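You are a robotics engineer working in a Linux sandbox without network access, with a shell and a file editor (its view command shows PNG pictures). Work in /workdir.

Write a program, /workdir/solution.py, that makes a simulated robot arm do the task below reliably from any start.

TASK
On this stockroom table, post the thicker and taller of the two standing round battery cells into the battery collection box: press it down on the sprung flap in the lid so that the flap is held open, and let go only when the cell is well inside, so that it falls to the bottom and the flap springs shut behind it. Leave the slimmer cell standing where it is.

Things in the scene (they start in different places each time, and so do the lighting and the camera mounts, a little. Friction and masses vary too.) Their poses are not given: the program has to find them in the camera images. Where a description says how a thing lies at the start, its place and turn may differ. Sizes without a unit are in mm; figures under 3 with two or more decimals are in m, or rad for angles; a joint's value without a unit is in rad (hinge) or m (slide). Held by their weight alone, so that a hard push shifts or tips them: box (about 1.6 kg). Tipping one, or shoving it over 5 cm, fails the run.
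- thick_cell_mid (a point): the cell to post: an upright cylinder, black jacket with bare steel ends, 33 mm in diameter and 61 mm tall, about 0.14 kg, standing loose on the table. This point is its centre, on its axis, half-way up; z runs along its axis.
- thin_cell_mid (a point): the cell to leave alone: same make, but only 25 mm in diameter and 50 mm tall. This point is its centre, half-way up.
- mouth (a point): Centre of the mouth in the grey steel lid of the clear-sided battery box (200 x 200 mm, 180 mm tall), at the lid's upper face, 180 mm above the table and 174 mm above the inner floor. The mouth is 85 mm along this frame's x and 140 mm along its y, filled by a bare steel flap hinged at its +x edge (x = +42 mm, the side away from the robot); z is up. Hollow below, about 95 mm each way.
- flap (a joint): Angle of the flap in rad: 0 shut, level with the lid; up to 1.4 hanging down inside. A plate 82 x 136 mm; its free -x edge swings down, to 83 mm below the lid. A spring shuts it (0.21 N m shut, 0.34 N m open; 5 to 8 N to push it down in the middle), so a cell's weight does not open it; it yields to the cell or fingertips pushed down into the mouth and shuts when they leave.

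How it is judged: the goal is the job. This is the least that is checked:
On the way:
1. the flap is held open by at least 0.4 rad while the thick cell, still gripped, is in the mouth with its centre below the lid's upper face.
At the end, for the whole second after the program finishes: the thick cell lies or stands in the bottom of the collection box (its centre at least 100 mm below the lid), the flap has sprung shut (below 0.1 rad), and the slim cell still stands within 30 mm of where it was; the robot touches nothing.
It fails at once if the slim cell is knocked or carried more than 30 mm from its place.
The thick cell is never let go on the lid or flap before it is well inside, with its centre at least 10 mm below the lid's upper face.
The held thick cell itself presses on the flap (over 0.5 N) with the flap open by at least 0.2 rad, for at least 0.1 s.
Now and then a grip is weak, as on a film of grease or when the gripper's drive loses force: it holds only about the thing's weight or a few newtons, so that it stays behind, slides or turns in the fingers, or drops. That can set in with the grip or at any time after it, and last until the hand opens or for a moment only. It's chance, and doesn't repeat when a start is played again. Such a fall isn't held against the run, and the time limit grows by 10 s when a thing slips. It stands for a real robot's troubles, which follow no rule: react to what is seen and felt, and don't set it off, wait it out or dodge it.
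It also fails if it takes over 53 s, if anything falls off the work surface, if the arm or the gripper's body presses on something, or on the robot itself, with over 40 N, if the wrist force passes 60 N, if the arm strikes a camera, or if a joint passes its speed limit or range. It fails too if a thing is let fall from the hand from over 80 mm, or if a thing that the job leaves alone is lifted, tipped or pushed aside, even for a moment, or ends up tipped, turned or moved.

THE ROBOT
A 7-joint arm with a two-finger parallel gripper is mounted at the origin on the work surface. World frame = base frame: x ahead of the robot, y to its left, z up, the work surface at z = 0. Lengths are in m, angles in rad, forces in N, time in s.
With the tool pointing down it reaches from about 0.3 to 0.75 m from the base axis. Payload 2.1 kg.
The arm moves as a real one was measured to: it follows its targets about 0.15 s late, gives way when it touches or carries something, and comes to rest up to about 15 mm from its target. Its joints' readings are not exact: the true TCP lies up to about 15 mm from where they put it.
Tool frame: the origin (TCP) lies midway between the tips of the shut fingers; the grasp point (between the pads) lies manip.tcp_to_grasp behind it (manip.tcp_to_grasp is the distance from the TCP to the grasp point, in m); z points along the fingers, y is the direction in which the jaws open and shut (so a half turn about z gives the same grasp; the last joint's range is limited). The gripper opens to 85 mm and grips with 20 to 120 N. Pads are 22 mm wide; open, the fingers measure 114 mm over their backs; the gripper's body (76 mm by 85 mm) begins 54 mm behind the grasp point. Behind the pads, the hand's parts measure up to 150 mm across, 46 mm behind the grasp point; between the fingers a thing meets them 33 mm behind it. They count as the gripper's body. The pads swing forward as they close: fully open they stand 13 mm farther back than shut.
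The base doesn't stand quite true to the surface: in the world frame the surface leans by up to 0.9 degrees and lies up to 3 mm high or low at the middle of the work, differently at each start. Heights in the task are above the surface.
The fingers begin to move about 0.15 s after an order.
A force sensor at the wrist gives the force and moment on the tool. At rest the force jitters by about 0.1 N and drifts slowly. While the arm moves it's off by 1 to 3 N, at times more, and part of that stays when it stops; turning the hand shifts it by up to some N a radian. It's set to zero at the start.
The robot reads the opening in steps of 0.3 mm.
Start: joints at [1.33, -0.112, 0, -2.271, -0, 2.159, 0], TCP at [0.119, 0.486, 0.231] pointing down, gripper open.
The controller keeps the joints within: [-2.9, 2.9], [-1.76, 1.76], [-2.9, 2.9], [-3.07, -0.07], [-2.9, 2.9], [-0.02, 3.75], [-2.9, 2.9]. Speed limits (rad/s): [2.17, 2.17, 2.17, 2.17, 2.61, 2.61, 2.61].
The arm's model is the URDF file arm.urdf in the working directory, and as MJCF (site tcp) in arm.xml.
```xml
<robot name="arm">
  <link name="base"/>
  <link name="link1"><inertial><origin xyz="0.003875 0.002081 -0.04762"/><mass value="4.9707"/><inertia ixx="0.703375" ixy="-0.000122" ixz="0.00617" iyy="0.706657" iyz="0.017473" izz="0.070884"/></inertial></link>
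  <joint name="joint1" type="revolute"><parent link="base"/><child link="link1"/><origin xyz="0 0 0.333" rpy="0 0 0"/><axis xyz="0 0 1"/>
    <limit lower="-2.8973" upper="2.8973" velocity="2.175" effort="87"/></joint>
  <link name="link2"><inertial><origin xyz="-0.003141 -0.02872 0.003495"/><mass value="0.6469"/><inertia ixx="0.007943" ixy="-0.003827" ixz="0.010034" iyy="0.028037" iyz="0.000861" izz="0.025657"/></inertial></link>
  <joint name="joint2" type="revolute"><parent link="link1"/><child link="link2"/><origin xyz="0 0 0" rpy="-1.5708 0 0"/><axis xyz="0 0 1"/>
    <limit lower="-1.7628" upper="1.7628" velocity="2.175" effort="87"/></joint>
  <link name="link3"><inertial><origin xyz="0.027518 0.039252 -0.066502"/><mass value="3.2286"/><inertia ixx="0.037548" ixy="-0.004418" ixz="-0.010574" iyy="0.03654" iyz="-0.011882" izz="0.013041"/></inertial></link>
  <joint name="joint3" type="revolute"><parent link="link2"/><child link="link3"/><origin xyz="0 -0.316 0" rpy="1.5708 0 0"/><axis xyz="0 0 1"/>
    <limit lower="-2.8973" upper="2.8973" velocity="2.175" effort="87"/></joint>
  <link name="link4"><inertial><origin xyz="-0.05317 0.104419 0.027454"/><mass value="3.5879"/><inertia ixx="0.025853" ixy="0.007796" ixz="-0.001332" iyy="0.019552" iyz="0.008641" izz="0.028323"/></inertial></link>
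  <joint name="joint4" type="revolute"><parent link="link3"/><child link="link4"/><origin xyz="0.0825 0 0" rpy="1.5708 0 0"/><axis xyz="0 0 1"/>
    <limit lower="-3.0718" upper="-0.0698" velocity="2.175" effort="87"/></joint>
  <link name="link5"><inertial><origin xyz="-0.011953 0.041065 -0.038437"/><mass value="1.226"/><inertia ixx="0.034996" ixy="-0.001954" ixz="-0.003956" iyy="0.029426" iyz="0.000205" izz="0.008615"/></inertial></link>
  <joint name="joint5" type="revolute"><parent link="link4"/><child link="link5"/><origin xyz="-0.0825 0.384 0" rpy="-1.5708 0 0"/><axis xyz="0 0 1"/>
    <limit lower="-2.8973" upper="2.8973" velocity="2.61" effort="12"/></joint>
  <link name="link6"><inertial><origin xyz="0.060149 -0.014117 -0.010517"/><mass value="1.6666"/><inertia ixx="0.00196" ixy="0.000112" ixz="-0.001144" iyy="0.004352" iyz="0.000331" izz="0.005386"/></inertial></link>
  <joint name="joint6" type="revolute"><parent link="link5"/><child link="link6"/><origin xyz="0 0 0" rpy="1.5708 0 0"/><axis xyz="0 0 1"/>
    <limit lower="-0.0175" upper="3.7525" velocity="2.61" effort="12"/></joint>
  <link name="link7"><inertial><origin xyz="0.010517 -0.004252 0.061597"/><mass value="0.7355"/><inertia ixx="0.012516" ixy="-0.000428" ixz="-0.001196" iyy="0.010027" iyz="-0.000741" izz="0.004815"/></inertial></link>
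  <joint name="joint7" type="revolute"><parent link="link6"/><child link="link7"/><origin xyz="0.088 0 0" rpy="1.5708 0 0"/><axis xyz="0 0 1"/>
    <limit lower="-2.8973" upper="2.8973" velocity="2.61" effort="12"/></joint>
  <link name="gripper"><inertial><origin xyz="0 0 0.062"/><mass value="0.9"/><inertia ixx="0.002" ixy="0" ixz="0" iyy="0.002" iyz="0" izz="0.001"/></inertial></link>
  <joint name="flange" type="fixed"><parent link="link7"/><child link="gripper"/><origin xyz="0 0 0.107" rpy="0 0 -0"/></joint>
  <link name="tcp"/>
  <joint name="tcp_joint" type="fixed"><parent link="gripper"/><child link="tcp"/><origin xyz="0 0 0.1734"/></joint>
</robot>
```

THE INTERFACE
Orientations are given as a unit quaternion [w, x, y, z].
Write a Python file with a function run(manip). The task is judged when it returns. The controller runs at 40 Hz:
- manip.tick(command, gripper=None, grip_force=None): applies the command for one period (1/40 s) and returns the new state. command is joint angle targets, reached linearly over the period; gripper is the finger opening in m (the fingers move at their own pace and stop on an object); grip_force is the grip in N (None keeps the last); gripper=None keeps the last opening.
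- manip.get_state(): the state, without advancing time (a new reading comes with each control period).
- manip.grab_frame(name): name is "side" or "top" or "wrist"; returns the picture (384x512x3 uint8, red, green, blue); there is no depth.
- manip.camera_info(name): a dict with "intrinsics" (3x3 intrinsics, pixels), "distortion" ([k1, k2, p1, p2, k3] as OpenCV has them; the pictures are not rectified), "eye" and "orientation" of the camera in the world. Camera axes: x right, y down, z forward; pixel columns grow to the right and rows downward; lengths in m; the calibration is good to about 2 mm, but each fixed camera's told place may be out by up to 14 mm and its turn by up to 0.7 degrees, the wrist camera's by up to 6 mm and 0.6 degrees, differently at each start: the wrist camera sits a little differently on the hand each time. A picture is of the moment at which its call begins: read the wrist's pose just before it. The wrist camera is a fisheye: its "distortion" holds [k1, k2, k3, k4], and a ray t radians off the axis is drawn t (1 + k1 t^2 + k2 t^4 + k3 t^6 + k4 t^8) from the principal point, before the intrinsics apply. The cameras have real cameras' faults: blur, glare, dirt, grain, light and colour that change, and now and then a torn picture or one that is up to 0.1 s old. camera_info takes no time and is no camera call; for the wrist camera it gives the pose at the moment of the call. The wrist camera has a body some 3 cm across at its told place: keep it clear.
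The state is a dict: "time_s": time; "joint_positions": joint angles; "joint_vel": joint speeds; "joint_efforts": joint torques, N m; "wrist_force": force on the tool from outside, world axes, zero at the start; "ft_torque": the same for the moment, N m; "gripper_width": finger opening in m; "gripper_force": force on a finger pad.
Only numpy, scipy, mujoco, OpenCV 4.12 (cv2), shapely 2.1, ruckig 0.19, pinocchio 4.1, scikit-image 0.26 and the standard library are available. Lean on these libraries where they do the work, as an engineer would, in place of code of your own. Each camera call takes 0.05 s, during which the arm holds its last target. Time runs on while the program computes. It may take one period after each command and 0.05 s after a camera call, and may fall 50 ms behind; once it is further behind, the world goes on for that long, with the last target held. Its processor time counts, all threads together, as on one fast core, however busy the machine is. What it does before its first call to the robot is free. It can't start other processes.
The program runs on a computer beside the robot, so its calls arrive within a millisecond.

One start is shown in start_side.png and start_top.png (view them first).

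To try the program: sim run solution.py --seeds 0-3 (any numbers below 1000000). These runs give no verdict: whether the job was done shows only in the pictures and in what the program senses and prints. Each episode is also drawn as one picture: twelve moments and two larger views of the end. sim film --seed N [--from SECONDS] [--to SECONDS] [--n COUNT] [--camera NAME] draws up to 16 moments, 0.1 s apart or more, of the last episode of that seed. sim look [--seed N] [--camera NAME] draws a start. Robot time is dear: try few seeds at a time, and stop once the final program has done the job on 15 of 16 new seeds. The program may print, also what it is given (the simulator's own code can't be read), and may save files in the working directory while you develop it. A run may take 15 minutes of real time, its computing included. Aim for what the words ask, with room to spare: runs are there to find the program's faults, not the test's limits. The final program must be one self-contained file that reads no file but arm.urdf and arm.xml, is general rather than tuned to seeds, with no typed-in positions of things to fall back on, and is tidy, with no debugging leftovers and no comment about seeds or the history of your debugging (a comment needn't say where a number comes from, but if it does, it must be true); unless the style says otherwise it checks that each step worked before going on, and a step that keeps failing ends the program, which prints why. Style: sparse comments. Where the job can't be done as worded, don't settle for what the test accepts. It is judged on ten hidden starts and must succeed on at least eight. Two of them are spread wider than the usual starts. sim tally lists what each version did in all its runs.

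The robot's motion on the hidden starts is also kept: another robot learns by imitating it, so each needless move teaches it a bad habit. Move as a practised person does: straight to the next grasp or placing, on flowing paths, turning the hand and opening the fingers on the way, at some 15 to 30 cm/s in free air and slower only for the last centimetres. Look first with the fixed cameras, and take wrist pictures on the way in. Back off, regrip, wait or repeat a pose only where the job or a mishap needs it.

View /workdir/start_side.png

View /workdir/start_top.png

```bash
cd /workdir; ls -la; cat arm.xml; sim --help; sim run --help; sim look --help; sim film --help; nproc
```

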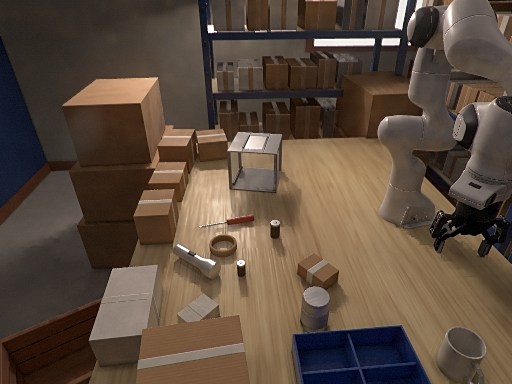

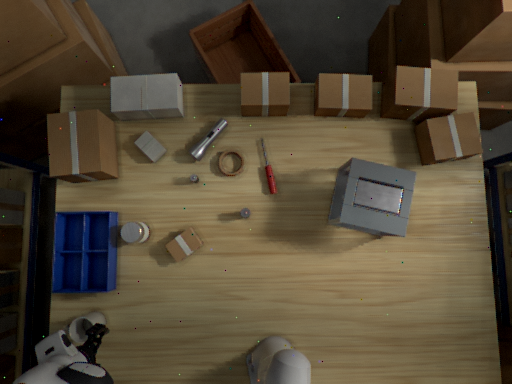

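```text
total 548
drwxr-xr-x  3 agent agent   4096 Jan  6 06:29 .
drwxr-xr-x 23 root  root    4096 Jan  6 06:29 ..
-rw-r--r--  1 agent agent   3563 Jan  1  1970 arm.urdf
-rw-r--r--  1 agent agent   2535 Jan  1  1970 arm.xml
drwxr-xr-x  2 agent agent   4096 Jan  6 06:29 pics
-rw-r--r--  1 agent agent 273789 Jan  1  1970 start_side.png
-rw-r--r--  1 agent agent 264173 Jan  1  1970 start_top.png
<mujoco model="arm">
  <compiler angle="radian" eulerseq="XYZ"/>
  <worldbody>
    <body name="link1" pos="0 0 0.333" euler="0 0 0">
      <joint name="joint1" axis="0 0 1" range="-2.8973 2.8973" armature="0.135"/>
      <inertial pos="0.003875 0.002081 -0.04762" mass="4.9707" fullinertia="0.703375 0.706657 0.070884 -0.000122 0.00617 0.017473"/>
      <body name="link2" pos="0 0 0" euler="-1.5708 0 0">
        <joint name="joint2" axis="0 0 1" range="-1.7628 1.7628" armature="0.271"/>
        <inertial pos="-0.003141 -0.02872 0.003495" mass="0.6469" fullinertia="0.007943 0.028037 0.025657 -0.003827 0.010034 0.000861"/>
        <body name="link3" pos="0 -0.316 0" euler="1.5708 0 0">
          <joint name="joint3" axis="0 0 1" range="-2.8973 2.8973" armature="0.0984"/>
          <inertial pos="0.027518 0.039252 -0.066502" mass="3.2286" fullinertia="0.037548 0.03654 0.013041 -0.004418 -0.010574 -0.011882"/>
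          <body name="link4" pos="0.0825 0 0" euler="1.5708 0 0">
            <joint name="joint4" axis="0 0 1" range="-3.0718 -0.0698" armature="0.0771"/>
            <inertial pos="-0.05317 0.104419 0.027454" mass="3.5879" fullinertia="0.025853 0.019552 0.028323 0.007796 -0.001332 0.008641"/>
            <body name="link5" pos="-0.0825 0.384 0" euler="-1.5708 0 0">
              <joint name="joint5" axis="0 0 1" range="-2.8973 2.8973" armature="0.0378"/>
              <inertial pos="-0.011953 0.041065 -0.038437" mass="1.226" fullinertia="0.034996 0.029426 0.008615 -0.001954 -0.003956 0.000205"/>
              <body name="link6" pos="0 0 0" euler="1.5708 0 0">
                <joint name="joint6" axis="0 0 1" range="-0.0175 3.7525" armature="0.0402"/>
                <inertial pos="0.060149 -0.014117 -0.010517" mass="1.6666" fullinertia="0.00196 0.004352 0.005386 0.000112 -0.001144 0.000331"/>
                <body name="link7" pos="0.088 0 0" euler="1.5708 0 0">
                  <joint name="joint7" axis="0 0 1" range="-2.8973 2.8973" armature="0.0228"/>
                  <inertial pos="0.010517 -0.004252 0.061597" mass="0.7355" fullinertia="0.012516 0.010027 0.004815 -0.000428 -0.001196 -0.000741"/>
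                  <body name="gripper" pos="0 0 0.107" euler="0 0 -0">
                    <inertial pos="0 0 0.062" mass="0.9" diaginertia="0.002 0.002 0.001"/>
                    <site name="tcp" pos="0 0 0.1734"/>
                  </body>
                </body>
              </body>
            </body>
          </body>
        </body>
      </body>
    </body>
  </worldbody>
</mujoco>usage: sim [-h] {run,look,film,tally} ...

positional arguments:
  {run,look,film,tally}

options:
  -h, --help            show this help message and exit
usage: sim run [-h] [--seeds SEEDS] [--film] program

positional arguments:
  program

options:
  -h, --help     show this help message and exit
  --seeds SEEDS
  --film
usage: sim look [-h] [--seed SEED] [--camera CAMERA]

options:
  -h, --help       show this help message and exit
  --seed SEED
  --camera CAMERA
usage: sim film [-h] [--seed SEED] [--from START] [--to STOP] [--n N]
                [--camera CAMERA]

options:
  -h, --help       show this help message and exit
  --seed SEED
  --from START
  --to STOP
  --n N
  --camera CAMERA
4
```

```bash
cd /workdir; for s in 1 2 3; do sim look --seed $s; done; sim look --seed 1 --camera wrist; ls pics; sim tally; python3 -c "import cv2,mujoco;print(cv2.__version__,mujoco.__version__)"
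```

```text
picture: /workdir/pics/look_1.png
picture: /workdir/pics/look_2.png
picture: /workdir/pics/look_3.png
picture: /workdir/pics/look_4.png
look_1.png
look_2.png
look_3.png
look_4.png
no runs yet
4.12.0 3.10.0
```

View /workdir/pics/look_1.png

View /workdir/pics/look_2.png

View /workdir/pics/look_4.png

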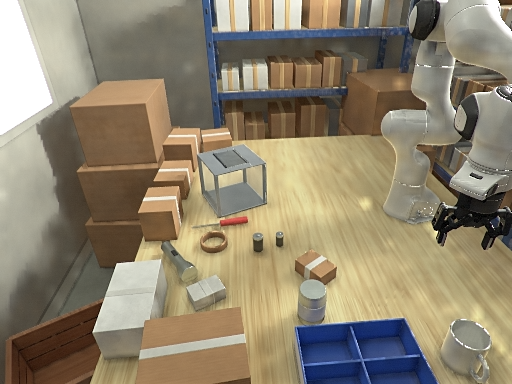

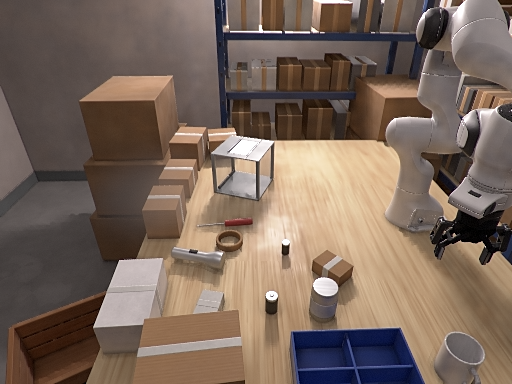

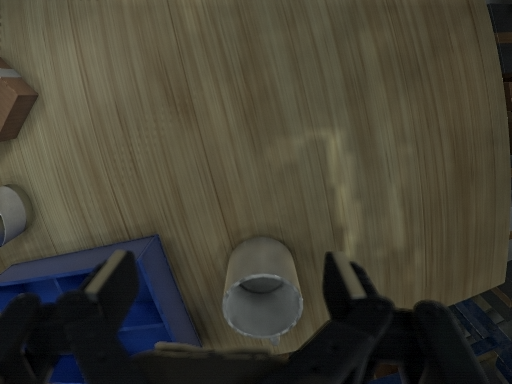

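```bash
cd /workdir; mkdir -p dev data; cat > dev/probe.py <<'E'
import numpy as np, pickle, time, os, glob
def run(manip):
    out={'state':manip.get_state(),'t2g':manip.tcp_to_grasp}
    for n in ('side','top','wrist'):
        out[n]=dict(info=manip.camera_info(n),imgs=[manip.grab_frame(n) for _ in range(3 if n!='wrist' else 1)])
    k=len(glob.glob('/workdir/data/p_*.pkl'))
    name='/workdir/data/p_%d.pkl'%int(time.time()*1000)
    pickle.dump(out,open(name,'wb'))
    print(name, out['t2g'], out['state'])
    for n in ('side','top','wrist'): print(n,out[n]['info'])
E
time sim run dev/probe.py --seeds 0-1; ls data pics
```

```text
seed 0: ran (1.65 s)
  peaks (forces smoothed over 0.04 s; joint_speed as a share of its limit): {'wrist_N': 0.04, 'joint_speed': 0.0}
  printed:
    /workdir/data/p_1799217025685.pkl 0.0187 {'time_s': 0.0, 'joint_positions': array([ 1.32999369e+00, -1.08158395e-01,  1.22562766e-05, -2.27044393e+00,
           -1.38170686e-07,  2.15929515e+00,  1.18856479e-05]), 'joint_vel': array([-0.00286448, -0.00088943, -0.00237823,  0.00015065,  0.00145709,
            0.00555702,  0.00060046]), 'joint_efforts': array([ -0.07343327, -27.15318524,  -0.1645615 ,  22.75045299,
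             0.57352162,   2.50800619,  -0.05482484]), 'wrist_force': array([0., 0., 0.]), 'ft_torque': array([-0.00235018, -0.00152018, -0.00353504]), 'gripper_force': 0.0, 'gripper_width': 0.085344}
    side {'intrinsics': array([[345.12      ,   0.        , 263.21733333],
           [  0.        , 344.74666667, 191.98      ],
           [  0.        ,   0.        ,   1.        ]]), 'distortion': array([-5.457e-02,  6.415e-02,  2.800e-04, -1.000e-05, -2.073e-02]), 'eye': array([0.58628282, 1.0130576 , 0.72585804]), 'orientation': array([-0.02135412,  0.01315966,  0.87146764, -0.48981116])}
    top {'intrinsics': array([[368.656,   0.   , 255.5  ],
           [  0.   , 368.656, 191.5  ],
           [  0.   ,   0.   ,   1.   ]]), 'distortion': array([-0.,  0.,  0.,  0.,  0.]), 'eye': array([0.40011526, 0.02800666, 1.27715114]), 'orientation': array([ 0.04283909, -0.7011796 ,  0.71065732, -0.03844678])}
    wrist {'intrinsics': array([[335.44,   0.  , 255.5 ],
           [  0.  , 335.2 , 191.5 ],
           [  0.  ,   0.  ,   1.  ]]), 'distortion': array([-0.012,  0.   ,  0.   ,  0.   ]), 'eye': array([0.09174132, 0.41847721, 0.37357803]), 'orientation': array([0.01739847, 0.11929982, 0.98256639, 0.14152078])}
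seed 1: ran (1.65 s)
  peaks (forces smoothed over 0.04 s; joint_speed as a share of its limit): {'wrist_N': 0.05, 'joint_speed': 0.0}
  printed:
    /workdir/data/p_1799217022052.pkl 0.0187 {'time_s': 0.0, 'joint_positions': array([ 1.33000150e+00, -1.08132285e-01,  3.36609527e-05, -2.27044692e+00,
            2.01119424e-06,  2.15931936e+00, -3.31251706e-06]), 'joint_vel': array([-0.00240429, -0.00040569,  0.00338726,  0.00238132,  0.00157413,
            0.00327187,  0.00117586]), 'joint_efforts': array([ -0.34584317, -26.84422535,  -0.45343763,  22.87671484,
             0.59072862,   2.54063709,  -0.05352243]), 'wrist_force': array([0., 0., 0.]), 'ft_torque': array([ 0.00348841, -0.00798133,  0.00236136]), 'gripper_force': 0.0, 'gripper_width': 0.085344}
    side {'intrinsics': array([[345.12      ,   0.        , 263.21733333],
           [  0.        , 344.74666667, 191.98      ],
           [  0.        ,   0.        ,   1.        ]]), 'distortion': array([-5.457e-02,  6.415e-02,  2.800e-04, -1.000e-05, -2.073e-02]), 'eye': array([0.59495031, 1.03318157, 0.72866501]), 'orientation': array([-0.016422  ,  0.03282834,  0.86958564, -0.49241591])}
    top {'intrinsics': array([[368.656,   0.   , 255.5  ],
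           [  0.   , 368.656, 191.5  ],
           [  0.   ,   0.   ,   1.   ]]), 'distortion': array([-0.,  0.,  0.,  0.,  0.]), 'eye': array([0.388412  , 0.05332295, 1.29086514]), 'orientation': array([ 0.04209202, -0.69878096,  0.71310322, -0.03764602])}
    wrist {'intrinsics': array([[335.44,   0.  , 255.5 ],
           [  0.  , 335.2 , 191.5 ],
           [  0.  ,   0.  ,   1.  ]]), 'distortion': array([-0.012,  0.   ,  0.   ,  0.   ]), 'eye': array([0.09172312, 0.4184851 , 0.37355714]), 'orientation': array([0.01739723, 0.11928418, 0.98256907, 0.14151555])}
2 run
data:
p_1799217022052.pkl
p_1799217025685.pkl

pics:
look_1.png
look_2.png
look_3.png
look_4.png

real	0m14.538s
user	0m0.064s
sys	0m0.064s
```

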